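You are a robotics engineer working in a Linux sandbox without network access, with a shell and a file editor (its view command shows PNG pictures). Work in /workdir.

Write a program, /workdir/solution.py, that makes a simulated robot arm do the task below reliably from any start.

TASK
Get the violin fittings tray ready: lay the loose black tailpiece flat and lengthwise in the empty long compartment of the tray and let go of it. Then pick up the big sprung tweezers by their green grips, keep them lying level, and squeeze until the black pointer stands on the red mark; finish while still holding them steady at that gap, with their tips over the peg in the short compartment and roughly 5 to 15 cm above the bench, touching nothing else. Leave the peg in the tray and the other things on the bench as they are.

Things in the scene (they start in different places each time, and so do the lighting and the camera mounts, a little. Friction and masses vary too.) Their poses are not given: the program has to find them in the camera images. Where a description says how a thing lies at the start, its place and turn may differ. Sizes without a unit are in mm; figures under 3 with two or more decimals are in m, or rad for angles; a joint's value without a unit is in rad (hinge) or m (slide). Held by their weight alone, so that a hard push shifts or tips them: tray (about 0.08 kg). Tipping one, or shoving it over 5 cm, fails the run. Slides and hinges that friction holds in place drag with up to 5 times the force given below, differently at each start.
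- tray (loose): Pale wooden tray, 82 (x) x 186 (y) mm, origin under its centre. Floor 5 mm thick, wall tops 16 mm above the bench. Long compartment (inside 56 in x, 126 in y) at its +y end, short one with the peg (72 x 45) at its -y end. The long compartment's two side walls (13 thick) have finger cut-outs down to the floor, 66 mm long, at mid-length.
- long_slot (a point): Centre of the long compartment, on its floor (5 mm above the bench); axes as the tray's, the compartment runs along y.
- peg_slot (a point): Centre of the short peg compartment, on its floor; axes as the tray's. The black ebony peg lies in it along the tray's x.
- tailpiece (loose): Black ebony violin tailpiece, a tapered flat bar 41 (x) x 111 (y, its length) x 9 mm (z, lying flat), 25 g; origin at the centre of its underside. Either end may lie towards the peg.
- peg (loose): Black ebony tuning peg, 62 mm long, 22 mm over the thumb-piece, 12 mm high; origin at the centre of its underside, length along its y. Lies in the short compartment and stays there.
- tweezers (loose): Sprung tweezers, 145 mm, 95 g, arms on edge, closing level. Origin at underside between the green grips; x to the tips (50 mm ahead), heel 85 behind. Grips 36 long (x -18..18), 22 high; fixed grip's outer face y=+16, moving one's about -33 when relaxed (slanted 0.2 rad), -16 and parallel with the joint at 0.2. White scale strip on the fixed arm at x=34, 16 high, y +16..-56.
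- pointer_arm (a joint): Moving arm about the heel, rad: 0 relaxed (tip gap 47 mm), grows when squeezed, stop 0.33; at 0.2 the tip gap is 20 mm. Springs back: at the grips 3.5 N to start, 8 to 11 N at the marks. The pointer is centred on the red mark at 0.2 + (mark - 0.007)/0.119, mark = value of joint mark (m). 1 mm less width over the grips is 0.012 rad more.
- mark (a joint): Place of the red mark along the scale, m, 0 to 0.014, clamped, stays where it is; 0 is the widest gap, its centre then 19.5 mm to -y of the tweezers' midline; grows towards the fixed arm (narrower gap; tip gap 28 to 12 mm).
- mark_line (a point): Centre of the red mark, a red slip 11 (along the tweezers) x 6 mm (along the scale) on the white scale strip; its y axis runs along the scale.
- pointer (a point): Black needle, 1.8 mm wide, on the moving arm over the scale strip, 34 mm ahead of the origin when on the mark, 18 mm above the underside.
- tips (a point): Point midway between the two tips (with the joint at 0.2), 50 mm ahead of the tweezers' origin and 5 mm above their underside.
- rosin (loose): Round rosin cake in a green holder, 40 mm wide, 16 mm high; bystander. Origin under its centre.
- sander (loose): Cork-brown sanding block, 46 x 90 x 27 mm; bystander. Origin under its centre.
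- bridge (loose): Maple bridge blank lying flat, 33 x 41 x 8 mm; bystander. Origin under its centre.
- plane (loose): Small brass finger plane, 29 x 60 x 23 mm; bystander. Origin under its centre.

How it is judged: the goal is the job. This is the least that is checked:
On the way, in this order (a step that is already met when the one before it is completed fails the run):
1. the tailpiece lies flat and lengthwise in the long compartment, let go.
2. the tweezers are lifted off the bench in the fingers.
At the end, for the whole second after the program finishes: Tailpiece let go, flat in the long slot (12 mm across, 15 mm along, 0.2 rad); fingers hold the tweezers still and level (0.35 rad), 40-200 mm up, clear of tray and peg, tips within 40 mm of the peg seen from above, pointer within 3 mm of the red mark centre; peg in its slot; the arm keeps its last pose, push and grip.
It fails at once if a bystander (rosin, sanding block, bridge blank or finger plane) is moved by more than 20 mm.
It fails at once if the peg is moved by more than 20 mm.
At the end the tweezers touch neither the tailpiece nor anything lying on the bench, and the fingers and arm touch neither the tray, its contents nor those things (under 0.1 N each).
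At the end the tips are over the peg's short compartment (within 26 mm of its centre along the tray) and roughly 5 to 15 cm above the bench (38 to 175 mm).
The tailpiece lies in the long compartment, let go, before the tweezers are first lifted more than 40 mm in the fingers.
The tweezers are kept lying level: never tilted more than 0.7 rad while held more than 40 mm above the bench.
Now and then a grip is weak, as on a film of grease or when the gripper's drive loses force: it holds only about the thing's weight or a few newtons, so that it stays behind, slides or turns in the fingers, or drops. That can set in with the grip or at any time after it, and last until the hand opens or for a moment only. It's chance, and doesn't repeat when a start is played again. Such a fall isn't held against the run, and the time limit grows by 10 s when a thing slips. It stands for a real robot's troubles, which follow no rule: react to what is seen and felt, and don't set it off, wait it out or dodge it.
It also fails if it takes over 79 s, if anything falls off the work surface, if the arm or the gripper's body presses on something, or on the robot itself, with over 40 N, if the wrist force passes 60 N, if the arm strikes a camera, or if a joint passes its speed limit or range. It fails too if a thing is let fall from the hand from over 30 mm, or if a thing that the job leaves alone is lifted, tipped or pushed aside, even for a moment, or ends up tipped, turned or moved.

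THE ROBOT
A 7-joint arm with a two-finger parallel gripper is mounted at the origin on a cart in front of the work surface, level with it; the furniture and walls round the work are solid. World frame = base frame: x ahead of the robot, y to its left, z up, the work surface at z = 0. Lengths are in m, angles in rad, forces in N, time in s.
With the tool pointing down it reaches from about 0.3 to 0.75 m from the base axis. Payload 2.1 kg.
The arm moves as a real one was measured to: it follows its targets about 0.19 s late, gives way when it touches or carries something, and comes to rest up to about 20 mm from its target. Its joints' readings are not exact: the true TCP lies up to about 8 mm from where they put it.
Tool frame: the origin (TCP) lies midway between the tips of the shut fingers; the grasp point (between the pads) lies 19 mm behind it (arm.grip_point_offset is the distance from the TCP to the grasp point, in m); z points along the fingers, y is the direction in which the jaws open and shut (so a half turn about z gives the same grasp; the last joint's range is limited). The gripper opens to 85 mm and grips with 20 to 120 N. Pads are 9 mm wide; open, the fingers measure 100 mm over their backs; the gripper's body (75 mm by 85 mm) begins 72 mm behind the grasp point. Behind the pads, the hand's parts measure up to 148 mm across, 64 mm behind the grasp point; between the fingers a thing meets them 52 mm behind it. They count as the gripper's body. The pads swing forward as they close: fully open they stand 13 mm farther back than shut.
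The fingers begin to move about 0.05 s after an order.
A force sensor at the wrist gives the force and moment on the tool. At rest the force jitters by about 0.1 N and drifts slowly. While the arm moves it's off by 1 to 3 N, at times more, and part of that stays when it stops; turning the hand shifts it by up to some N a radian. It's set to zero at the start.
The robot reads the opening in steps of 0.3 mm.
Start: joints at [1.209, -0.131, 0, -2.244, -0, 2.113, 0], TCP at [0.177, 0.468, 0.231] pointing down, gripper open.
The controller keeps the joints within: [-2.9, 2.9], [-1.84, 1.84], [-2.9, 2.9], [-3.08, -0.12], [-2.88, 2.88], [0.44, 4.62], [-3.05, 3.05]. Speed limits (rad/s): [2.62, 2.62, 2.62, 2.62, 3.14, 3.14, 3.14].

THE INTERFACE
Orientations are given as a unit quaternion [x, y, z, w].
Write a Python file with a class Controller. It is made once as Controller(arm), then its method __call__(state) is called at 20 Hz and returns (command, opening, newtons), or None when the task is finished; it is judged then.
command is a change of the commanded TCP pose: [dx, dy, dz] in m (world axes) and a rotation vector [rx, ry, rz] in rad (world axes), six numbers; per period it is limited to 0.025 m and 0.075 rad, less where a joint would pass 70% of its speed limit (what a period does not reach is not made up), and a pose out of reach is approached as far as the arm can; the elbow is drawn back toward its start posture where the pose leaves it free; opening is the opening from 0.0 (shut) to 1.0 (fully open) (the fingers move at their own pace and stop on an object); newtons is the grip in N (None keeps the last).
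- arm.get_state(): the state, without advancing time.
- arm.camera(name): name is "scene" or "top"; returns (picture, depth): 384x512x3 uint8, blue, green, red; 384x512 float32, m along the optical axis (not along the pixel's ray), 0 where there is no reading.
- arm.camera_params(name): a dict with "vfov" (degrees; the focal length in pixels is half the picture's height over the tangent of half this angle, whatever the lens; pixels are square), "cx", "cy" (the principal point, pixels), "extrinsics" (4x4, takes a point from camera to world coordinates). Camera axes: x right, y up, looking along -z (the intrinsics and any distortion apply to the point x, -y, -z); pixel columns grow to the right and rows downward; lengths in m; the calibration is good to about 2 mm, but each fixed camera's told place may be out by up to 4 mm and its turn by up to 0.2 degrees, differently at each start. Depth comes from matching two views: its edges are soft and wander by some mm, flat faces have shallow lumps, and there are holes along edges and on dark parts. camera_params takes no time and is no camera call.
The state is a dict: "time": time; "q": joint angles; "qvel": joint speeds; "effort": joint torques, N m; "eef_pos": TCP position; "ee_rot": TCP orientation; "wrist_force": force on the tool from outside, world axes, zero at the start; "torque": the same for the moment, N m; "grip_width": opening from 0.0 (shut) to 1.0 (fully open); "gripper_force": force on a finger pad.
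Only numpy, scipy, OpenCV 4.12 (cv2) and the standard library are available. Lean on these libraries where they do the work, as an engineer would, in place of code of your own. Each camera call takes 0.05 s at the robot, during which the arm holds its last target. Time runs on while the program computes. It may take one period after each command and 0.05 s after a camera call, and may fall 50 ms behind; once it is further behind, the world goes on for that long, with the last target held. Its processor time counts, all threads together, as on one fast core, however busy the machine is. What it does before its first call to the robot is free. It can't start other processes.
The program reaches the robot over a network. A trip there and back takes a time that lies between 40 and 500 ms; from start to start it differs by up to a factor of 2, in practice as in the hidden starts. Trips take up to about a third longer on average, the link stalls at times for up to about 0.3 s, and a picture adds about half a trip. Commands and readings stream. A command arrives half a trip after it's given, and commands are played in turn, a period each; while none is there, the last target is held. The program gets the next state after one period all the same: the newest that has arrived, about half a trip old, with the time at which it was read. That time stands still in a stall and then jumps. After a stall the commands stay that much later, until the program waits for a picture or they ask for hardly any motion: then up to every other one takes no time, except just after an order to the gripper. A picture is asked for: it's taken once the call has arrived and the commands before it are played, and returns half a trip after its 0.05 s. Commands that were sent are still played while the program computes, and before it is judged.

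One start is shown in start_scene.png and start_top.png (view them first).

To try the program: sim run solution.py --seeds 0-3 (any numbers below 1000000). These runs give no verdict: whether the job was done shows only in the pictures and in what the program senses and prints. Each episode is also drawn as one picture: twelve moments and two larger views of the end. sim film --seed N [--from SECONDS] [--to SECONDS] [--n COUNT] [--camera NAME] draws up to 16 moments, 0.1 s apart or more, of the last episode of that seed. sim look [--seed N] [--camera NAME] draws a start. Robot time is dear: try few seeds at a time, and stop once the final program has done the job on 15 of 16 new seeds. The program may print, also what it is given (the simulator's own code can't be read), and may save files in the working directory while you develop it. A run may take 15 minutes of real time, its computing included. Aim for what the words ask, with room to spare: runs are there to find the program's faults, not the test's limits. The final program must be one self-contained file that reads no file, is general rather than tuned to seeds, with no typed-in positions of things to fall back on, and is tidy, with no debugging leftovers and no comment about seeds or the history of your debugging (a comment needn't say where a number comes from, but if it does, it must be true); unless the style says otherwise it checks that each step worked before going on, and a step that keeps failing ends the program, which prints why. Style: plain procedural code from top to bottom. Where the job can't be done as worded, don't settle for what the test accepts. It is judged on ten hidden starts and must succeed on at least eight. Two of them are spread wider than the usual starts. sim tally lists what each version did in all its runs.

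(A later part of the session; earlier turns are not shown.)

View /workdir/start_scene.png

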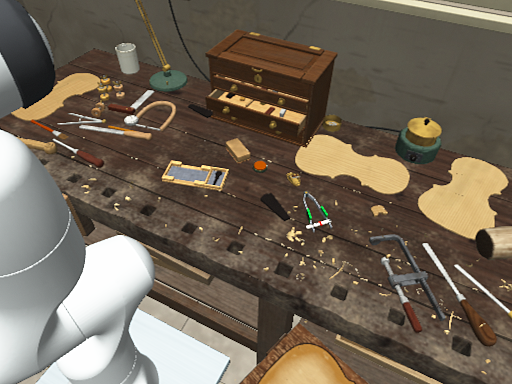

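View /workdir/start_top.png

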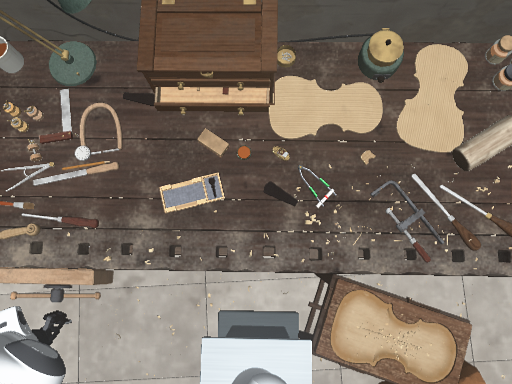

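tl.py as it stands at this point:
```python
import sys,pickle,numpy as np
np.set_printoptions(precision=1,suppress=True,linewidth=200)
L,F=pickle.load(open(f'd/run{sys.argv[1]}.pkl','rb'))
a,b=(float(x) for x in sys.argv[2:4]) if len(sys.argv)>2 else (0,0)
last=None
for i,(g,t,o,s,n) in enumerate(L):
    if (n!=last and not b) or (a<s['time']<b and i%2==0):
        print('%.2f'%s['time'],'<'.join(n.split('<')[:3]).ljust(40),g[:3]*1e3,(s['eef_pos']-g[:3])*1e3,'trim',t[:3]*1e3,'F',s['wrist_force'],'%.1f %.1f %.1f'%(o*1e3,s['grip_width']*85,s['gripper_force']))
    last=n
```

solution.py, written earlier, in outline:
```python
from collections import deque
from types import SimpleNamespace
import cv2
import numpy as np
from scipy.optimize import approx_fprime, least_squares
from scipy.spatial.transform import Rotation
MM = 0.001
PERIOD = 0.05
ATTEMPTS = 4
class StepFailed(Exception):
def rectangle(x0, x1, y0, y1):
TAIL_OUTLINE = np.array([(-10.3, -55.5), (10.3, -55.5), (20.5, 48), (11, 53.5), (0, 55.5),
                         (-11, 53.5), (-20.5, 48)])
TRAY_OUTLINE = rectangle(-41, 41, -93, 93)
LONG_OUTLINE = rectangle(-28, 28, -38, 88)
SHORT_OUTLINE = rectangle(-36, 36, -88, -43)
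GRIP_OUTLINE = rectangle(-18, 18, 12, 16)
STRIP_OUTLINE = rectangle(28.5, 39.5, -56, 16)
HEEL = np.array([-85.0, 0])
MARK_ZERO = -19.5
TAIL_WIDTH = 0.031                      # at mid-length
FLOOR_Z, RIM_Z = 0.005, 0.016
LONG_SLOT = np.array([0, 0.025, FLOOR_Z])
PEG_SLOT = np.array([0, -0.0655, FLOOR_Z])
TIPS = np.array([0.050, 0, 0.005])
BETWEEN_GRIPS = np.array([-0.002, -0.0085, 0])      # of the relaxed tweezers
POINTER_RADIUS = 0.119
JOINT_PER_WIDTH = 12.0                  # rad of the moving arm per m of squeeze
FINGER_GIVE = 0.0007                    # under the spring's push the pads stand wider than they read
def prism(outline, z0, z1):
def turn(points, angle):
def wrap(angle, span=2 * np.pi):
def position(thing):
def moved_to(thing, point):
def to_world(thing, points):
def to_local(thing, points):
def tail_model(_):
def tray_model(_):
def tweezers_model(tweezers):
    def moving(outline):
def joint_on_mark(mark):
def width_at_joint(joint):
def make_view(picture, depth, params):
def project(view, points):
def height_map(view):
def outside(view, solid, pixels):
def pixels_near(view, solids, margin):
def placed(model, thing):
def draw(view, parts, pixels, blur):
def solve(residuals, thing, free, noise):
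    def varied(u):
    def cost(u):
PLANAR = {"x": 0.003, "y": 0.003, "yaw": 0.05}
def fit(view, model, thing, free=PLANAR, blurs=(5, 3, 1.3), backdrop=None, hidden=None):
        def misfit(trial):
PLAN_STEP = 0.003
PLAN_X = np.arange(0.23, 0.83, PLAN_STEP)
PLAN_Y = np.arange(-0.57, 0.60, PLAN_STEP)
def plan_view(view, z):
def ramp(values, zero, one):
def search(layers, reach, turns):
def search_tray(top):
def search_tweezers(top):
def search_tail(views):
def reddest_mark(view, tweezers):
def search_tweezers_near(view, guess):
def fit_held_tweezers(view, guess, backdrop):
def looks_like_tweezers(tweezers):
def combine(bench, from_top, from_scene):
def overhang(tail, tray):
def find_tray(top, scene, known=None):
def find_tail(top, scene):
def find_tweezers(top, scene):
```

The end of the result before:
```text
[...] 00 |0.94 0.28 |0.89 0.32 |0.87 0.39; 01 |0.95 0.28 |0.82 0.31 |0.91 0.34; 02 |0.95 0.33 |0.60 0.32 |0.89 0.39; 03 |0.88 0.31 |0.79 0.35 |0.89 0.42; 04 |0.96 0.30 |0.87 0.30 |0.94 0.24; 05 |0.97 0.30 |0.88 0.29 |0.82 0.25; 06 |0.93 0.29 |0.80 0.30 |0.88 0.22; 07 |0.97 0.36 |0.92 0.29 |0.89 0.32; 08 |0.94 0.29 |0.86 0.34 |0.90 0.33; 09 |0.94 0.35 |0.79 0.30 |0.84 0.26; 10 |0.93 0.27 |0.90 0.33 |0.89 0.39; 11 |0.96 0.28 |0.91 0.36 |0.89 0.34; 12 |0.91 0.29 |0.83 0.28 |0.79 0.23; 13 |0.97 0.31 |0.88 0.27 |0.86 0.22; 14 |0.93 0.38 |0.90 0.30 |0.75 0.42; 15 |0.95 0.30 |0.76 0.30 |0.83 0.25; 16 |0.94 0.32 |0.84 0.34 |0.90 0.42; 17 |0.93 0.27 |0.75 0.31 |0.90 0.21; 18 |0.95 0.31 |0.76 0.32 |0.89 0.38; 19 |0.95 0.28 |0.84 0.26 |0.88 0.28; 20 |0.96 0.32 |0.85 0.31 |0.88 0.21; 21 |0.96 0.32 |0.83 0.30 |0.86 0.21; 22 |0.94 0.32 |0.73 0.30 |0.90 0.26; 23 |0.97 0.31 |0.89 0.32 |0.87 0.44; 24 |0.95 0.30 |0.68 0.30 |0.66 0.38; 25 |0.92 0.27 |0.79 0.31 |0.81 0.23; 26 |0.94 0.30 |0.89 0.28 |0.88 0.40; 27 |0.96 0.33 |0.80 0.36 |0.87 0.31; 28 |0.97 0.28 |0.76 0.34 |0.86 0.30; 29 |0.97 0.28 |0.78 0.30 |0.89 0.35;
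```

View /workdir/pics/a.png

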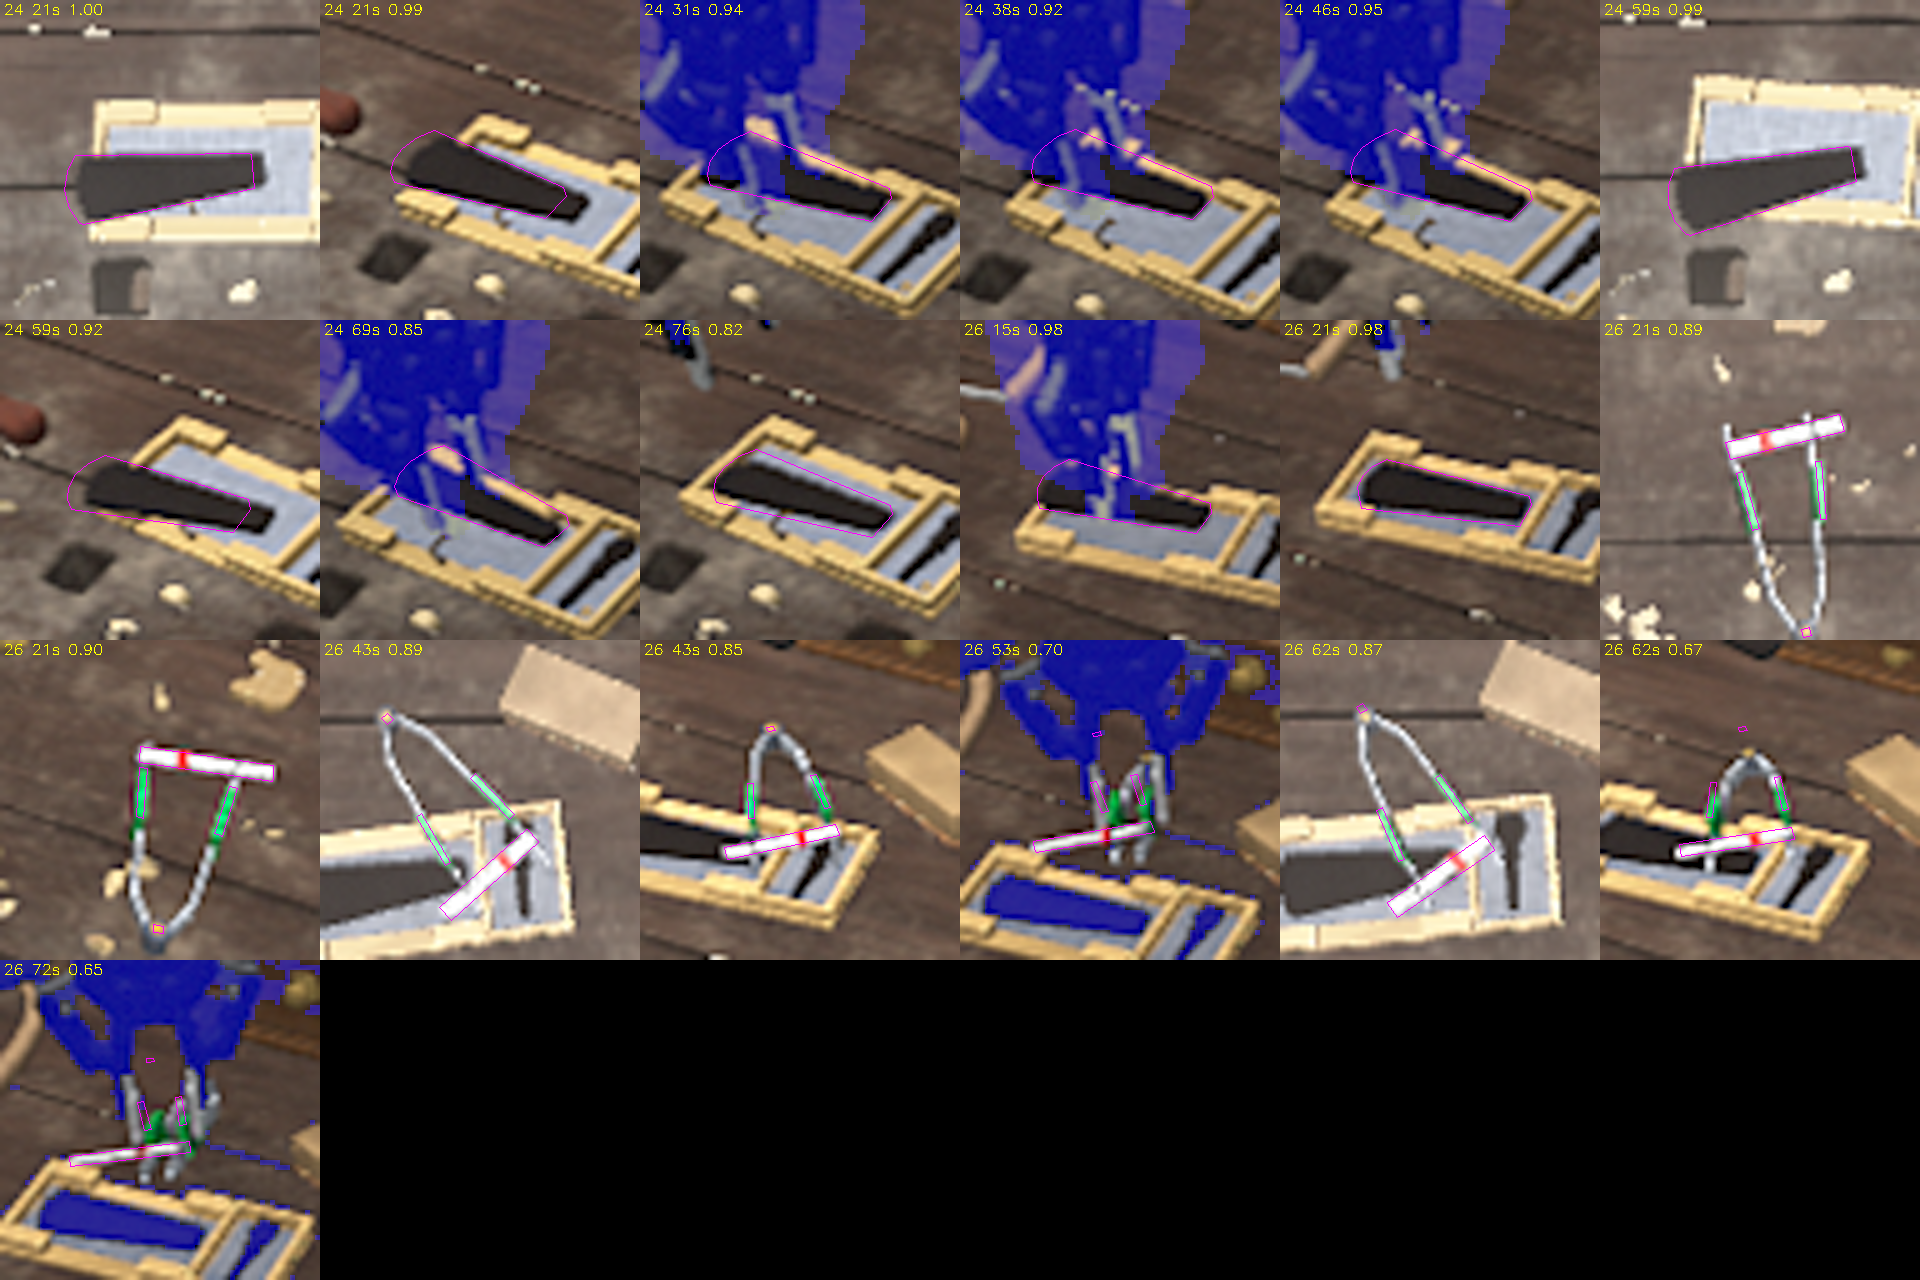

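```bash
cd /workdir; cat > t10.py <<'E'
import pickle
from solution import *
np.set_printoptions(precision=1,suppress=True,linewidth=220)
D=[]
for s in list(range(2,24))+[25]:
    L,F=pickle.load(open(f'd/run{s}.pkl','rb'))
    f=[f for f in F if f[1]=='tweezers_model' and f[5] is not None][0];st=L[f[6]-1][3];r=f[3]
    off=to_local(r,st['eef_pos'])*1e3
    a=[l[3] for l in L if l[4].startswith('settle<grip_tw') or l[4].startswith('feel_down<feel_down<grip_tw')][-25:]
    k=[i for i,l in enumerate(L) if 'move_to_height<show' in l[4]][-1]
    b=[l[3] for l in L[k+3:k+10]]
    g=[q for q in F if q[1]=='tweezers_model' and q[5] is None][-1][3];yaw=g['yaw']-.09
    dt=turn((np.mean([x['torque'] for x in b],0)-np.mean([x['torque'] for x in a],0))[:2],-yaw)
    df=turn((np.mean([x['wrist_force'] for x in b],0)-np.mean([x['wrist_force'] for x in a],0))[:2],-yaw)
    D.append([dt[1]/.93*1e3+off[0],dt[0]/-.93*1e3])
    print(s,'hand in tweezers',off[:2],'pitch %.3f'%r['pitch'],'com',np.array(D[-1]),df)
print(np.mean(D,0),np.std(D,0)/np.sqrt(len(D)))
E
python3 t10.py; sim film --seed 26 --from 47 --to 53 --n 8 --camera scene
```

```text
2 hand in tweezers [ 1.5 10.7] pitch 0.012 com [ -0.6 -35.7] [0.1 0.2]
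3 hand in tweezers [-6.2  8.3] pitch -0.013 com [21.2 13.9] [ 0.3 -0.2]
4 hand in tweezers [-11.6   8.6] pitch 0.023 com [-2.9 50.2] [-0.1 -0.1]
5 hand in tweezers [-8.   7.5] pitch 0.022 com [-1.8 33.7] [0.1 0.2]
6 hand in tweezers [-0.8  7. ] pitch 0.018 com [-33.1  31. ] [-0.2 -0.1]
7 hand in tweezers [0.3 7. ] pitch 0.007 com [ -6.3 -45.7] [0. 0.]
8 hand in tweezers [-4.   1.9] pitch -0.011 com [20.3 27.4] [-0.3  0.2]
9 hand in tweezers [5.  9.6] pitch 0.011 com [ -9.5 -37.5] [ 0.1 -0. ]
10 hand in tweezers [6.1 8. ] pitch -0.011 com [ -2.2 -46.7] [ 0.2 -0.3]
11 hand in tweezers [-10.7   6.8] pitch 0.030 com [ 25.5 -10.6] [ 0.1 -0. ]
12 hand in tweezers [-4.8  7.4] pitch -0.010 com [-35.4  30.1] [0.5 0.2]
13 hand in tweezers [2.3 6. ] pitch -0.009 com [ 4.4 -9.7] [ 0.1 -0.2]
14 hand in tweezers [4.7 9.7] pitch -0.083 com [-34.2 -33.9] [0.1 0.3]
15 hand in tweezers [-0.5  3.2] pitch -0.016 com [-28.3 -47.4] [-0.3 -0.3]
16 hand in tweezers [-1.4  6.7] pitch 0.001 com [ -4.4 -35.8] [-0.3 -0.3]
17 hand in tweezers [-7.8  9.8] pitch -0.024 com [ 1.  44.2] [0.2 0.1]
18 hand in tweezers [2. 3.] pitch 0.016 com [ -4.4 -48.6] [0.2 0. ]
19 hand in tweezers [-7.9  9. ] pitch -0.014 com [ 19.6 -15.3] [ 0.  -0.1]
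20 hand in tweezers [-2.8  0.8] pitch 0.021 com [  6.  -31.6] [ 0.  -0.2]
21 hand in tweezers [-4.8  4.5] pitch 0.003 com [-4.4 45.4] [-0.1 -0. ]
22 hand in tweezers [-4.   5.7] pitch -0.018 com [-55.3  12.4] [0.1 0.2]
23 hand in tweezers [0.5 6.9] pitch -0.015 com [-30.3 -33.4] [-0.   0.2]
25 hand in tweezers [-16.2   4.1] pitch -0.008 com [18.9  1.4] [-0.1  0.3]
[-5.9 -6.2] [4.3 7.1]
picture: /workdir/pics/part_0_26.png
```

View /workdir/pics/part_0_26.png

```bash
cd /workdir; python3 tl.py 26 48.5 53
```

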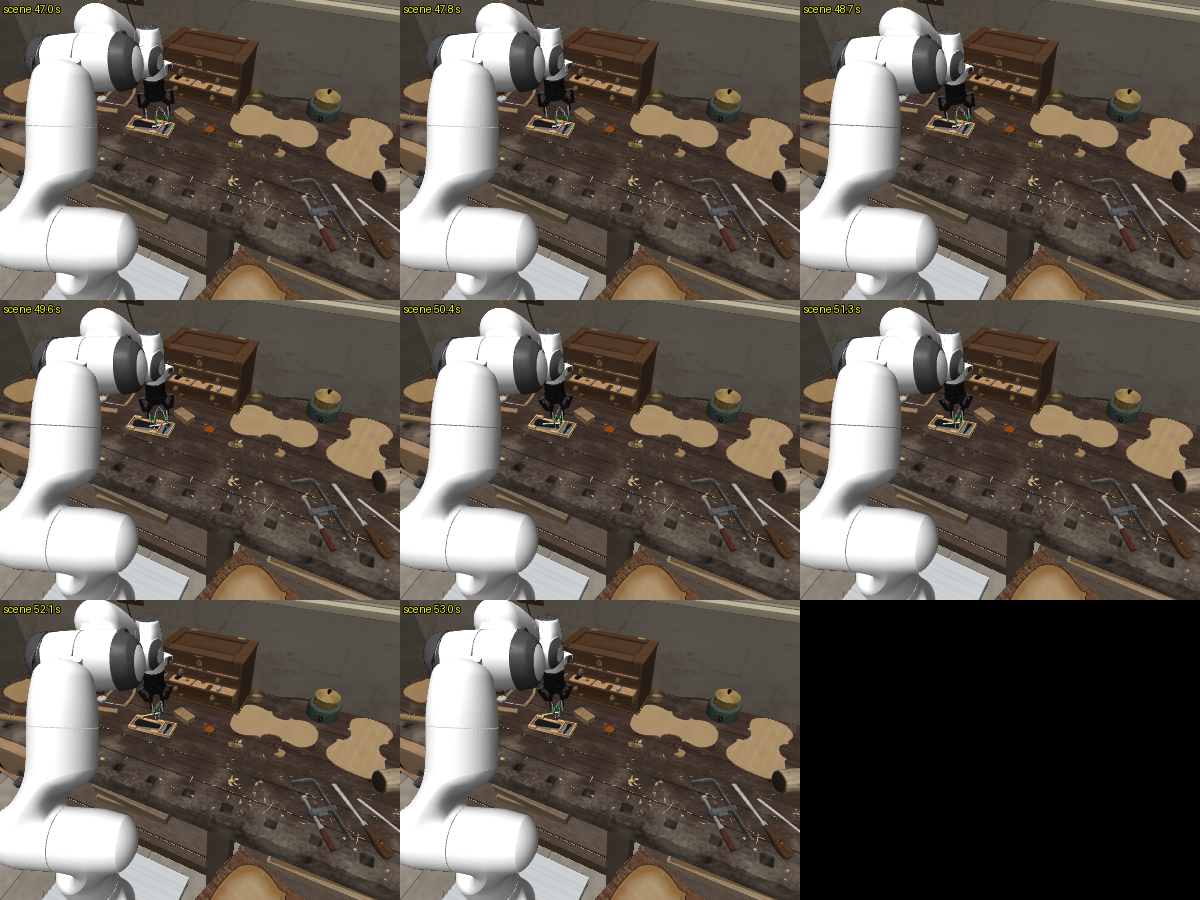

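```text
48.58 feel_down<feel_down<grip_tweezers        [667.7 228.3  21.6] [-0.2 -0.1  7.1] trim [6.7 0.1 1.8] F [ 0.  -0.1 -0.3] 78.0 77.8 0.0
48.67 feel_down<feel_down<grip_tweezers        [667.7 228.3  21.6] [-0.2 -0.2  4.7] trim [6.8 0.1 1.8] F [ 0.2  0.4 -0.3] 78.0 77.8 0.0
48.77 feel_down<feel_down<grip_tweezers        [667.7 228.3  21.6] [-0.2 -0.2  2.5] trim [6.8 0.2 1.8] F [-0.2  0.4 -0.3] 78.0 77.8 0.0
48.88 grip_tweezers<hold_tweezers              [667.7 228.3  21.6] [-0.3 -0.3  1.2] trim [6.8 0.2 1.8] F [-0.6 -0.1  0. ] 78.0 77.8 0.0
48.98 grip_tweezers<hold_tweezers              [667.7 228.3  21.6] [-0.3 -0.3  0.9] trim [6.8 0.2 1.8] F [-0.  -0.  -0.3] 74.0 77.8 0.0
49.08 grip_tweezers<hold_tweezers              [667.7 228.3  21.6] [-0.1 -0.3  1.1] trim [6.8 0.2 1.8] F [ 0.1  0.3 -0. ] 70.0 77.8 0.0
49.17 grip_tweezers<hold_tweezers              [667.7 228.3  21.6] [ 0.2 -0.1  1.3] trim [6.8 0.2 1.8] F [-0.1  0.1 -0.2] 66.0 76.8 0.0
49.27 grip_tweezers<hold_tweezers              [667.7 228.3  21.6] [ 0.3 -0.2  1.5] trim [6.8 0.2 1.8] F [-0.3  0.2  0.2] 62.0 72.8 0.1
49.38 grip_tweezers<hold_tweezers              [667.7 228.3  21.6] [ 0.6 -0.4  1.6] trim [6.8 0.2 1.8] F [ 0.7 -0.   0.1] 58.0 68.7 0.1
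49.48 grip_tweezers<hold_tweezers              [667.7 228.3  21.6] [ 0.8 -0.6  1.7] trim [6.8 0.2 1.8] F [ 0.6 -0.   0.4] 54.0 65.0 0.1
49.58 grip_tweezers<hold_tweezers              [667.7 228.3  21.6] [ 0.9 -0.7  1.8] trim [6.8 0.2 1.8] F [ 0.4 -0.2  0.5] 50.0 60.9 0.3
49.67 grip_tweezers<hold_tweezers              [667.7 228.3  21.6] [ 0.9 -0.6  1.8] trim [6.8 0.2 1.8] F [ 0.3 -0.3  0.5] 46.0 56.9 0.2
49.77 grip_tweezers<hold_tweezers              [667.7 228.3  21.6] [ 0.9 -0.5  1.8] trim [6.8 0.2 1.8] F [ 0.3 -0.1  0.1] 42.0 52.8 0.3
49.88 grip_tweezers<hold_tweezers              [667.7 228.3  21.6] [ 1.4 -0.2  2.2] trim [6.8 0.2 1.8] F [-0.7  0.8  2.3] 38.0 49.1 6.1
49.98 grip_tweezers<hold_tweezers              [667.7 228.3  21.6] [1.7 1.2 2.9] trim [6.8 0.2 1.8] F [-1.   1.5  1.5] 34.0 45.0 7.8
50.08 grip_tweezers<hold_tweezers              [667.7 228.3  21.6] [1.9 2.4 3.4] trim [6.8 0.2 1.8] F [-0.8  1.6  3.1] 30.0 40.9 9.0
50.17 wait<set_jaws<grip_tweezers              [667.7 228.3  21.6] [2.2 3.2 3.9] trim [6.8 0.2 1.8] F [-1.4  1.4  3.4] 27.9 37.2 10.2
50.27 wait<set_jaws<grip_tweezers              [667.7 228.3  21.6] [2.4 3.8 4.2] trim [6.8 0.2 1.8] F [-1.4  1.3  3.2] 27.9 33.2 11.4
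50.38 wait<set_jaws<grip_tweezers              [667.7 228.3  21.6] [2.6 4.2 4.5] trim [6.8 0.2 1.8] F [-1.7  1.4  3. ] 27.9 29.1 12.6
50.48 wait<set_jaws<grip_tweezers              [667.7 228.3  21.6] [2.7 4.3 4.6] trim [6.8 0.2 1.8] F [-1.   1.1  2.5] 27.9 28.1 12.1
50.58 set_jaws<grip_tweezers<hold_tweezers     [667.7 228.3  21.6] [2.7 4.3 4.6] trim [6.8 0.2 1.8] F [-1.2  0.9  2.4] 27.9 28.1 12.1
50.67 wait<grip_tweezers<hold_tweezers         [667.7 228.3  21.6] [2.7 4.3 4.6] trim [6.8 0.2 1.8] F [-0.9  1.2  2.3] 27.9 28.1 12.1
50.77 move<move_to_height<show_tweezers        [667.7 228.3  22.2] [2.7 4.3 4. ] trim [5.4 0.1 1.8] F [-1.2  1.1  2.1] 27.9 28.1 12.1
50.88 move<move_to_height<show_tweezers        [667.7 228.3  26.8] [ 2.7  4.3 -0.6] trim [3.5 0.1 1.8] F [-0.9  1.1  2.5] 27.9 28.1 12.1
50.98 move<move_to_height<show_tweezers        [667.7 228.3  34.9] [ 2.7  4.3 -8.8] trim [2.2 0.1 1.8] F [-1.3  1.1  2.5] 27.9 28.1 12.1
51.08 move<move_to_height<show_tweezers        [667.7 228.3  44.8] [  2.6   4.3 -18.6] trim [1.4 0.  1.8] F [-1.1  0.9  2.3] 27.9 28.1 12.1
51.17 move<move_to_height<show_tweezers        [667.7 228.3  54. ] [  2.6   4.3 -27.9] trim [0.9 0.  1.8] F [-0.9  0.9  2.6] 27.9 28.1 12.0
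51.27 move<move_to_height<show_tweezers        [667.7 228.3  60.6] [  2.8   4.5 -33.9] trim [0.6 0.  1.8] F [-0.4  0.9  0.3] 27.9 28.1 11.2
51.38 move<move_to_height<show_tweezers        [667.7 228.3  62.9] [  3.7   4.5 -34.2] trim [0.4 0.  1.8] F [-0.4  0.7 -1.7] 27.9 28.1 10.7
51.48 move<move_over<show_tweezers             [667.7 228.3  65.1] [  5.8   4.6 -31.7] trim [0.2 0.  1.8] F [-0.4  0.  -1.9] 27.9 28.1 10.6
51.58 move<move_over<show_tweezers             [667.7 228.3  70.4] [  8.5   5.  -29.4] trim [0.2 0.  1.8] F [-0.2 -0.4 -1. ] 27.9 28.1 10.6
51.67 move<move_over<show_tweezers             [667.7 228.3  75.7] [  9.7   5.2 -26.6] trim [0.1 0.  1.8] F [ 0.3  0.3 -1.3] 27.9 28.1 10.6
51.77 move<move_over<show_tweezers             [667.7 228.3  77.9] [ 10.    5.4 -22.5] trim [0.1 0.  1.8] F [ 0.1 -0.4 -0.8] 27.9 28.1 10.6
51.88 wait<show_tweezers<show_tweezers         [667.7 228.3  77.9] [ 10.    5.4 -18.8] trim [0.1 0.  1.8] F [-0.3 -0.2 -1.5] 27.9 28.1 10.6
51.98 wait<show_tweezers<show_tweezers         [667.7 228.3  77.9] [  9.7   5.2 -15.8] trim [0.1 0.  1.8] F [-0.1 -0.3 -2. ] 27.9 28.1 10.6
52.08 wait<show_tweezers<show_tweezers         [667.7 228.3  77.9] [  9.4   5.1 -12.2] trim [0.1 0.  1.8] F [-0.3  0.8 -0.9] 27.9 28.1 10.6
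52.17 wait<show_tweezers<show_tweezers         [667.7 228.3  77.9] [ 9.4  5.1 -8.9] trim [0.1 0.  1.8] F [-0.4  0.4 -1.2] 27.9 28.1 10.6
52.27 wait<show_tweezers<show_tweezers         [667.7 228.3  77.9] [ 9.4  5.2 -7.1] trim [0.1 0.  1.8] F [ 0.6  0.2 -0.8] 27.9 28.1 10.6
52.99 move<move_over<put_back                  [667.7 228.3  77.9] [ 9.3  5.1 -6.8] trim [0.1 0.  1.8] F [-0.   0.1 -1.3] 27.9 28.1 10.6
```

```bash
cd /workdir; cat > t11.py <<'E'
import pickle
from solution import *
np.set_printoptions(precision=1,suppress=True,linewidth=220)
def fm(t):
    g=t['gap']/MM/2;z=0.013*(t['gap']/.085)**2.3/MM;parts=[]
    near=np.sign(to_local(t,t['eye'])[1]);w=t['w']
    lining=lambda s:('black',prism(rectangle(-w+1,w-1,s*g,s*(g+1.5)),z+1,z+36))
    pad=lambda s:('pad',prism(rectangle(-w,w,s*(g+1.5),s*(g+t['th'])),z,z+38))
    back=lambda s:('black',prism(rectangle(-t['bw'],t['bw'],s*(g+t['th']),s*(g+t['bt'])),z+t['bz'],z+45))
    link=lambda s:('black',np.vstack([prism(rectangle(-13,13,s*g,s*(g+20)),z+42,z+42),prism(rectangle(-16,16,s*12,s*60),85,95)]))
    return [back(-near),pad(-near),lining(-near),link(-near),lining(near),pad(near),back(near),link(near)]
rows=[];out=[]
if __name__=='__main__':
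  for s in list(range(2,23)):
    L,F=pickle.load(open(f'd/run{s}.pkl','rb'))
    f=[f for f in F if f[1]=='tail_model' and f[5] is not None];v=SimpleNamespace(**f[-1][0]);st=L[f[-1][6]][3];b=f[-1][5]
    bz=f[0][6];st0=L[bz][3];bench=st0['eef_pos'][2]-f[0][3]['z']
    tw=[q for q in F if q[1]=='tweezers_model' and q[5] is not None][1];e2=(position(tw[3])-L[tw[6]-1][3]['eef_pos']);n2=turn([0,1],tw[3]['yaw']);n1=turn([1,0],f[0][3]['yaw']);e1=position(f[0][3])-st0['eef_pos']
    truth=np.linalg.solve([n1,n2],[n1@e1[:2],n2@e2[:2]])*1e3
    h=dict(zip('xyz',st['eef_pos']-[0,0,.003]),yaw=tool_yaw(st),gap=st['grip_width']*.085,eye=v.eye,w=7.5,th=7.5,bw=7,bt=13,bz=12)
    r=fit(v,fm,h,{'x':.003,'y':.003},(7,5,3,1.5),b)
    q=fit(v,fm,r,{'x':.003,'y':.003,'w':2,'th':2,'bw':2,'bt':2,'bz':3},(1.5,1.5),b)
    e=(position(r)-position(h))[:2]*1e3;out.append([*(e-truth),*((position(q)-position(h))[:2]*1e3-truth)]+[q[k] for k in('w','th','bw','bt','bz')])
    print(s,'truth',truth,'fit',e,'%.2f'%r['match'],r['colours']['pad'],np.array(out[-1]),np.abs(st['qvel']).max().round(2))
    u=np.round(project(v,position(r))).astype(int)-[22,32];K=6
    im=cv2.resize(cv2.getRectSubPix(v.image,(44,44),tuple(u+21.5)),None,fx=K,fy=K,interpolation=cv2.INTER_CUBIC).clip(0,255);im=(255*(im/255)**.6).astype('u1')
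    for p,so in placed(fm,r):
        if p=='pad':cv2.polylines(im,[cv2.convexHull(((project(v,so)-u+.5)*K).astype('i4'))],True,(255,0,255))
    rows.append(im)
  print(np.mean(out,0),np.std(out,0))
  cv2.imwrite('pics/a.png',np.vstack([np.hstack(rows[i:i+7]) for i in range(0,21,7)]))
E
OMP_NUM_THREADS=1 python3 t11.py
```

View /workdir/pics/a.png

```text
2 truth [-8.4  8.8] fit [ 6.7 22.7] 0.86 [123.7 126.7 127.1] [15.  13.9 16.1 14.8  5.1  9.5  9.3 13.1  8.9] 0.0
3 truth [-4.8  5.4] fit [ 7.6 17. ] 0.89 [107.3 108.5 106.7] [12.4 11.6 13.  12.1  7.1 10.4 10.1 11.1  5.4] 0.0
4 truth [-6.8  6.3] fit [ 5.9 14.9] 0.88 [89.9 92.8 94.4] [12.7  8.5 13.4  8.5  6.6  9.1  8.3 14.5  9.6] 0.0
5 truth [-8.   3.4] fit [14.2 23.5] 0.92 [89.5 94.4 98.6] [22.1 20.1 24.2 21.   5.2 10.1  8.6 14.   2.6] 0.0
6 truth [-1.4  7.8] fit [12.2 23.4] 0.90 [103.2 105.3 105. ] [13.5 15.6 14.8 16.   6.2  9.7  8.7 14.   8.3] 0.0
7 truth [-4.5  5.2] fit [10.1 18.7] 0.91 [ 95.3  98.2 100.1] [14.6 13.5 15.4 14.2  6.3  9.6  9.  13.7  5.9] 0.0
8 truth [-2.6  2.4] fit [ 8.2 12.4] 0.90 [ 90.4  97.1 102.3] [10.8 10.  12.5 11.3  6.2  9.7  8.6 12.7  8.3] 0.0
9 truth [-6.6  7.7] fit [ 5.  20.5] 0.88 [115.7 115.8 117.1] [11.7 12.8 13.3 13.9  5.7 10.2  8.5 12.7  8.3] 0.0
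10 truth [-1.5  8.1] fit [11.7 19. ] 0.88 [134. 142. 146.] [13.2 11.  15.  11.8  6.7  9.9  9.6 14.1  9.5] 0.0
11 truth [-9.4  3.5] fit [ 4.7 17.2] 0.90 [139.4 141.5 142.4] [14.1 13.6 14.6 13.7  6.4  9.5  9.6 13.8  8.2] 0.0
12 truth [-6.7  5.4] fit [ 2.4 12.3] 0.89 [86.1 86.  84.8] [ 9.1  6.9 10.   7.4  7.   8.8  9.5 12.3  9.9] 0.01
13 truth [-4.5  0.4] fit [ 8.9 15.9] 0.88 [125.3 125.9 124.7] [13.4 15.5 14.8 16.1  6.9  9.7  9.3 13.   9.7] 0.0
14 truth [-4.6  9.8] fit [10.  23.2] 0.89 [140.9 143.8 141.5] [14.6 13.4 17.3 14.9  5.8 12.8  8.  10.3  6.6] 0.0
15 truth [-11.3  -3.1] fit [ 5.7 13.9] 0.89 [98.6 99.  98.5] [17.1 16.9 17.8 17.2  6.7  9.7 10.7 12.8 10.9] 0.0
16 truth [-6.7  0.6] fit [ 6.7 20.6] 0.89 [100.5 101.  101.1] [13.4 19.9 14.8 20.8  5.9  9.7  9.2 13.7  7.5] 0.01
17 truth [-5.3  7.5] fit [ 9.3 22. ] 0.91 [109.5 117.4 124.2] [14.6 14.5 16.  15.3  6.7 10.6 10.9 11.4  5.3] 0.0
18 truth [-5.4  1.7] fit [ 9.5 13.4] 0.89 [ 99.2 103.1 106.2] [14.9 11.8 16.5 12.3  6.3  9.5  9.8 13.3  9.2] 0.0
19 truth [-12.8  -2.5] fit [ 2.9 18.6] 0.85 [128.8 133.3 132.8] [15.7 21.1 15.8 21.5  5.8  9.4  9.3 13.8  7.4] 0.0
20 truth [-4.3 -2.1] fit [10.5 17.1] 0.85 [178.1 181.8 181.4] [14.9 19.2 16.  20.2  7.8 10.5  9.5 13.6  7.1] 0.0
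21 truth [-2.2  4.3] fit [14. 18.] 0.87 [ 98.8 101.8 103.3] [16.3 13.8 17.7 14.5  7.3  9.6  8.6 14.3  8.8] 0.0
22 truth [-12.7   0.2] fit [ 2.9 16.1] 0.86 [94.3 98.2 97.6] [15.5 15.8 15.6 15.9  6.6 12.2  8.3  8.5  6.2] 0.0
[14.3 14.3 15.5 14.9  6.4 10.   9.2 12.9  7.8] [2.5 3.7 2.7 3.7 0.7 0.9 0.7 1.5 1.9]
```

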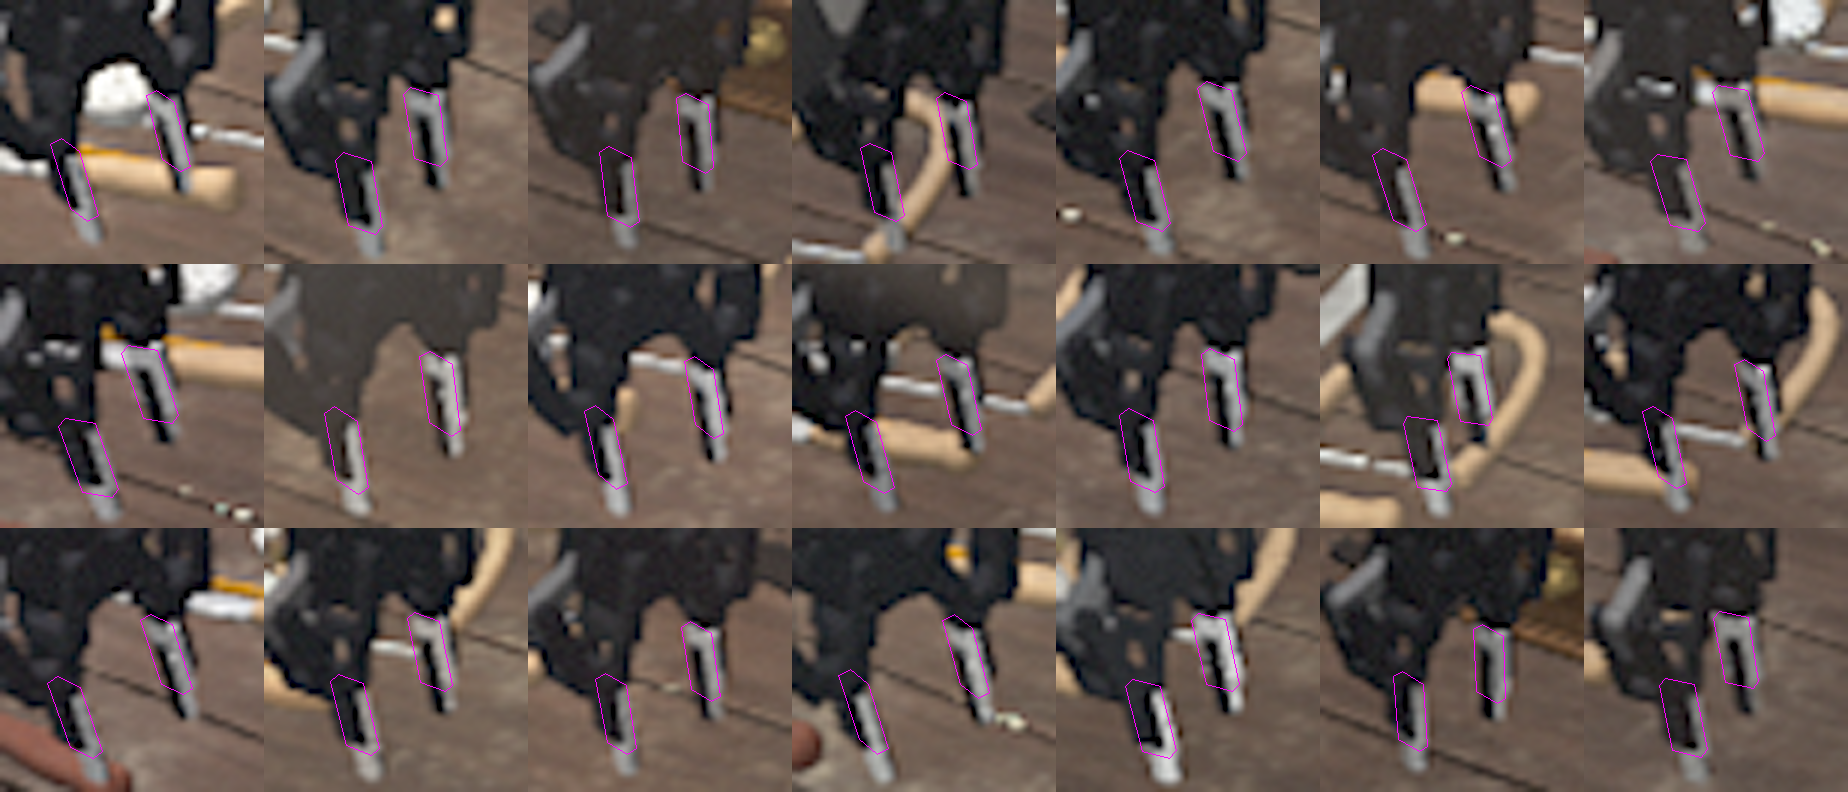

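```bash
cd /workdir; python3 - <<'E'
s=open('t11.py').read()
a=s.index("    lining=");b=s.index("rows=[]")
s=s[:a]+'''    H=t['H'];w0=t['w0']
    lining=lambda s:('black',prism(rectangle(-4.5,4.5,s*g,s*(g+1.5)),z,z+37))
    pad=lambda s:('pad',np.vstack([prism(rectangle(-w0,w0,s*(g+1.5),s*(g+t['t0'])),z,z),prism(rectangle(-w,w,s*(g+1.5),s*(g+t['th'])),z+H,z+H)]))
    back=lambda s:('black',prism(rectangle(-t['bw'],t['bw'],s*(g+t['th']-2),s*(g+t['bt'])),z+t['bz'],z+H))
    link=lambda s:('black',np.vstack([prism(rectangle(-13,13,s*g,s*(g+20)),z+H+4,z+H+4),prism(rectangle(-16,16,s*12,s*60),95,100)]))
    return [back(-near),pad(-near),lining(-near),link(-near),lining(near),pad(near),back(near),link(near)]
'''+s[b:]
s=s.replace("w=7.5,th=7.5,bw=7,bt=13,bz=12","w=8,th=9,bw=7,bt=13,bz=21,H=52,w0=5.5,t0=7").replace("'bz':3}","'bz':3,'H':3,'w0':2,'t0':2}").replace("'bt','bz')]","'bt','bz','H','w0','t0')]")
open('t11.py','w').write(s)
E
OMP_NUM_THREADS=1 python3 t11.py
```

View /workdir/pics/a.png

```text
2 truth [-8.4  8.8] fit [-2.9 11.8] 0.88 [111.3 113.3 112.9] [ 5.5  3.   5.9  3.2  4.1 10.2  7.5 13.2 19.4 49.8  4.3  8.4] 0.0
3 truth [-4.8  5.4] fit [-2.1  7.1] 0.92 [93.3 94.6 94.1] [ 2.7  1.7  4.4  3.2  7.9 10.5  8.  13.2 17.7 47.6  6.   7.6] 0.0
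4 truth [-6.8  6.3] fit [-7.   5.7] 0.91 [79.  81.5 83.1] [-0.2 -0.7  1.7  0.3  7.4  9.7  6.9 14.5 20.1 48.6  4.2  8.1] 0.0
5 truth [-8.   3.4] fit [-1.  10.6] 0.94 [79.7 83.8 87.5] [ 7.   7.2 12.4 11.4  6.  10.3  6.9 14.3 12.9 42.9  6.   9.3] 0.0
6 truth [-1.4  7.8] fit [ 3.5 14.6] 0.93 [90.2 91.9 91.4] [ 4.9  6.8  7.4  9.   7.3 10.6  7.8 13.8 16.5 46.7  5.4  8.5] 0.0
7 truth [-4.5  5.2] fit [1.3 8.9] 0.95 [88.3 91.3 93.3] [ 5.9  3.7  7.7  5.5  5.6 10.7  7.5 13.9 14.3 46.1  5.   8.8] 0.0
8 truth [-2.6  2.4] fit [0.2 2.7] 0.94 [78.5 84.2 88.7] [ 2.8  0.2  4.1  1.7  7.5 10.4  7.5 13.5 19.4 48.1  4.7  9.6] 0.0
9 truth [-6.6  7.7] fit [-3.3 10.2] 0.91 [104.1 103.6 104.6] [ 3.3  2.5  4.8  3.9  7.3 10.5  7.3 13.2 18.6 49.1  4.4  8.5] 0.0
10 truth [-1.5  8.1] fit [ 1.8 10.1] 0.92 [123.5 130.7 134.2] [ 3.3  2.1  6.1  3.9  5.9 11.3  8.5 13.7 18.9 47.5  5.5  7.6] 0.0
11 truth [-9.4  3.5] fit [-5.9  6.8] 0.90 [126.9 128.2 128.8] [ 3.6  3.3  5.8  5.2  5.5 10.5  7.9 13.6 16.4 45.8  5.5  8.3] 0.0
12 truth [-6.7  5.4] fit [-5.8  2.9] 0.94 [80.2 80.5 80.3] [ 0.9 -2.5  2.  -1.5  6.4  9.8  7.8 13.1 20.2 48.5  5.4  7.9] 0.01
13 truth [-4.5  0.4] fit [-0.7  7.5] 0.93 [113.8 114.1 112.8] [ 3.8  7.1  5.6  8.2  7.  11.1  8.3 13.2 19.8 48.6  4.9  7.5] 0.0
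14 truth [-4.6  9.8] fit [-0.5 12.7] 0.92 [120.7 123.8 123.1] [ 4.1  2.9  7.4  5.6  8.2 10.9  7.2 13.8 17.2 46.6  4.2 10. ] 0.0
15 truth [-11.3  -3.1] fit [-4.3  3.7] 0.91 [90.7 91.7 91.9] [ 7.   6.8  8.8  8.4  5.5 10.6  8.6 13.1 19.6 46.1  6.   7.1] 0.0
16 truth [-6.7  0.6] fit [-2.2  7.9] 0.93 [92.6 93.  93.6] [ 4.4  7.3  6.2  9.3  6.6 10.4  8.  13.6 18.  47.8  6.3  7.4] 0.01
17 truth [-5.3  7.5] fit [-0.1 12. ] 0.94 [ 98.7 105.8 112.4] [ 5.2  4.5  7.9  6.9  7.5 10.8  8.4 13.1 16.  45.9  6.   7.7] 0.0
18 truth [-5.4  1.7] fit [-1.   4.5] 0.94 [93.  96.4 99.6] [ 4.4  2.8  7.   4.5  7.3 10.1  8.1 13.6 18.4 47.1  4.3  8.7] 0.0
19 truth [-12.8  -2.5] fit [-1.9 10. ] 0.82 [74.9 78.9 81.5] [10.9 12.5 12.3 16.5  2.5 11.3  8.  14.  11.7 41.3  5.   8.9] 0.0
20 truth [-4.3 -2.1] fit [-1.2  5.3] 0.89 [152.5 155.3 154.4] [ 3.1  7.4  4.2  8.1  7.7 11.2  7.6 14.1 20.6 49.4  5.9  7.2] 0.0
21 truth [-2.2  4.3] fit [1.  9.2] 0.90 [82.5 84.8 85.6] [ 3.3  4.9  3.2  4.7  7.7 11.2  8.2 13.5 22.4 50.9  5.7  7.2] 0.0
22 truth [-12.7   0.2] fit [-8.6  5.4] 0.89 [83.4 87.  87.3] [ 4.1  5.2  6.8  7.6  9.4  9.4  7.1 14.  17.3 45.8  5.1  8.2] 0.0
[ 4.3  4.2  6.3  6.   6.7 10.6  7.8 13.6 17.9 47.2  5.2  8.2] [2.2 3.3 2.7 3.9 1.5 0.5 0.5 0.4 2.5 2.2 0.7 0.8]
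```

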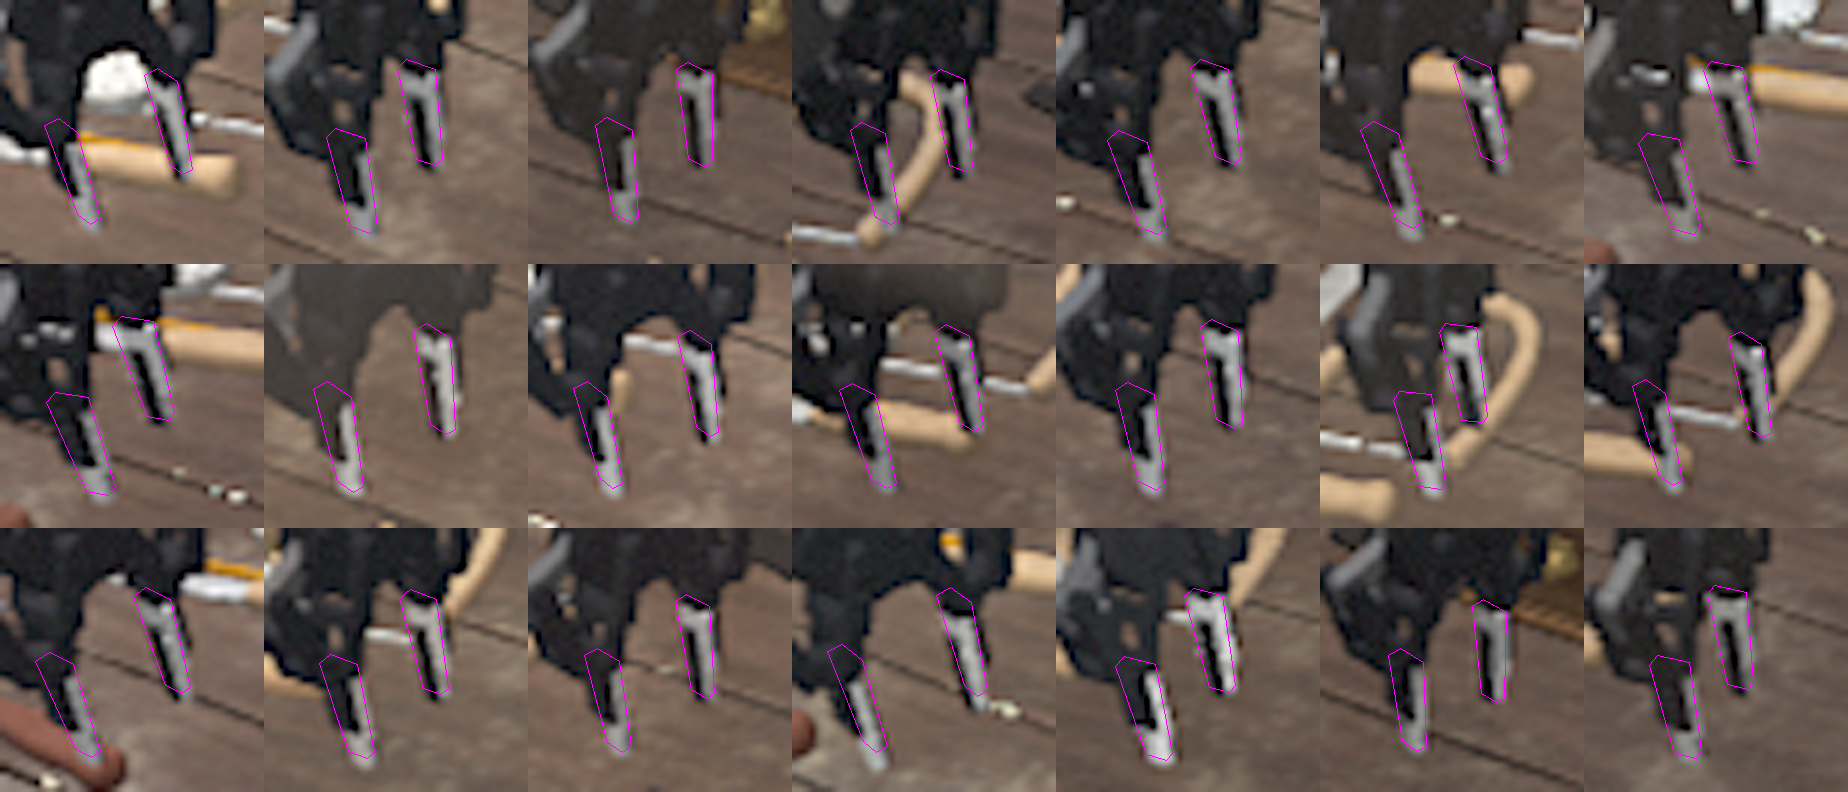

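```bash
cd /workdir; cat > t12.py <<'E'
import pickle
from solution import *
np.set_printoptions(precision=1,suppress=True,linewidth=220)
def fm(t):
    g=t['gap']/MM/2;z=0.013*(t['gap']/.085)**2.3/MM
    near=np.sign(to_local(t,t['eye'])[1]);H=t['H']
    lining=lambda s:('black',prism(rectangle(-4.5,4.5,s*g,s*(g+1.5)),z,z+t['L']))
    pad=lambda s:('pad',np.vstack([prism(rectangle(-t['w0'],t['w0'],s*(g+1.5),s*(g+t['t0'])),z,z),prism(rectangle(-t['w'],t['w'],s*(g+1.5),s*(g+t['th'])),z+H,z+H)]))
    back=lambda s:('black',prism(rectangle(-t['bw'],t['bw'],s*(g+t['bi']),s*(g+t['bt'])),z+t['bz'],z+H))
    link=lambda s:('black',np.vstack([prism(rectangle(-t['lw'],t['lw'],s*g,s*(g+t['lt'])),z+t['lz'],z+t['lz']),prism(rectangle(-16,16,s*12,s*60),95,100)]))
    return [back(-near),pad(-near),lining(-near),link(-near),lining(near),pad(near),back(near),link(near)]
D=[]
for s in list(range(2,23)):
    L,F=pickle.load(open(f'd/run{s}.pkl','rb'))
    f=[f for f in F if f[1]=='tail_model' and f[5] is not None];v=SimpleNamespace(**f[-1][0]);st=L[f[-1][6]][3];b=f[-1][5]
    st0=L[f[0][6]][3]
    tw=[q for q in F if q[1]=='tweezers_model' and q[5] is not None][1];e2=(position(tw[3])-L[tw[6]-1][3]['eef_pos']);n2=turn([0,1],tw[3]['yaw']);n1=turn([1,0],f[0][3]['yaw']);e1=position(f[0][3])-st0['eef_pos']
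    truth=np.linalg.solve([n1,n2],[n1@e1[:2],n2@e2[:2]])
    D.append((v,b,dict(zip('xyz',st['eef_pos']-[0,0,.003]),yaw=tool_yaw(st),gap=st['grip_width']*.085,eye=v.eye),truth))
S=dict(w=7.5,th=10,bw=7.5,bi=8,bt=13.5,bz=21,H=52,w0=5,t0=8,L=37,lw=12,lt=20,lz=54)
for it in range(3):
    Q=[];E=[]
    for v,b,h,tr in D:
        r=fit(v,fm,{**h,**S},{'x':.003,'y':.003},(7,5,3,1.5),b);e=(position(r)-position(h))[:2];E.append((e-tr)*1e3)
        ray=(position(h)-v.eye)[:2];ray/=np.linalg.norm(ray);e=e-ray*(ray@(e-tr))
        q=fit(v,fm,{**h,**S,'x':h['x']+e[0],'y':h['y']+e[1]},{k:2 for k in S},(1.5,),b);Q.append([q[k] for k in S])
    print({k:round(float(x),1) for k,x in S.items()},np.mean(E,0),np.std(E,0),np.abs(E).max(0));S=dict(zip(S,np.median(Q,0)))
print(np.array(E).T, np.mean([d[3] for d in D],0)*1e3,np.std([d[3] for d in D],0)*1e3)
E
OMP_NUM_THREADS=1 python3 t12.py
```

```text
{'w': 7.5, 'th': 10.0, 'bw': 7.5, 'bi': 8.0, 'bt': 13.5, 'bz': 21.0, 'H': 52.0, 'w0': 5.0, 't0': 8.0, 'L': 37.0, 'lw': 12.0, 'lt': 20.0, 'lz': 54.0} [5.  4.7] [1.9 3.2] [10.  12.5]
{'w': 8.2, 'th': 10.8, 'bw': 7.8, 'bi': 8.1, 'bt': 13.2, 'bz': 24.2, 'H': 63.7, 'w0': 4.4, 't0': 7.2, 'L': 41.8, 'lw': 11.3, 'lt': 25.2, 'lz': 56.5} [2.9 2.8] [2.  3.2] [ 8.1 10.4]
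{'w': 8.5, 'th': 12.0, 'bw': 8.0, 'bi': 8.3, 'bt': 13.0, 'bz': 24.5, 'H': 82.3, 'w0': 4.4, 't0': 6.9, 'L': 43.3, 'lw': 11.1, 'lt': 26.3, 'lz': 57.0} [2.8 2.6] [2.2 3.2] [ 8.3 10.4]
[[ 4.7  2.  -2.1  5.4  3.5  5.1  1.3  1.7  1.7  2.4 -0.7  1.7  1.2  4.3  3.6  4.3  2.8  8.3  1.7  2.   3.3]
 [ 2.   0.8 -2.1  5.8  5.2  2.7 -1.5  0.6  0.5  2.  -4.3  5.1 -0.2  4.3  6.   3.4  1.3 10.4  5.6  3.5  4.1]] [-6.2  3.9] [3.2 3.8]
```

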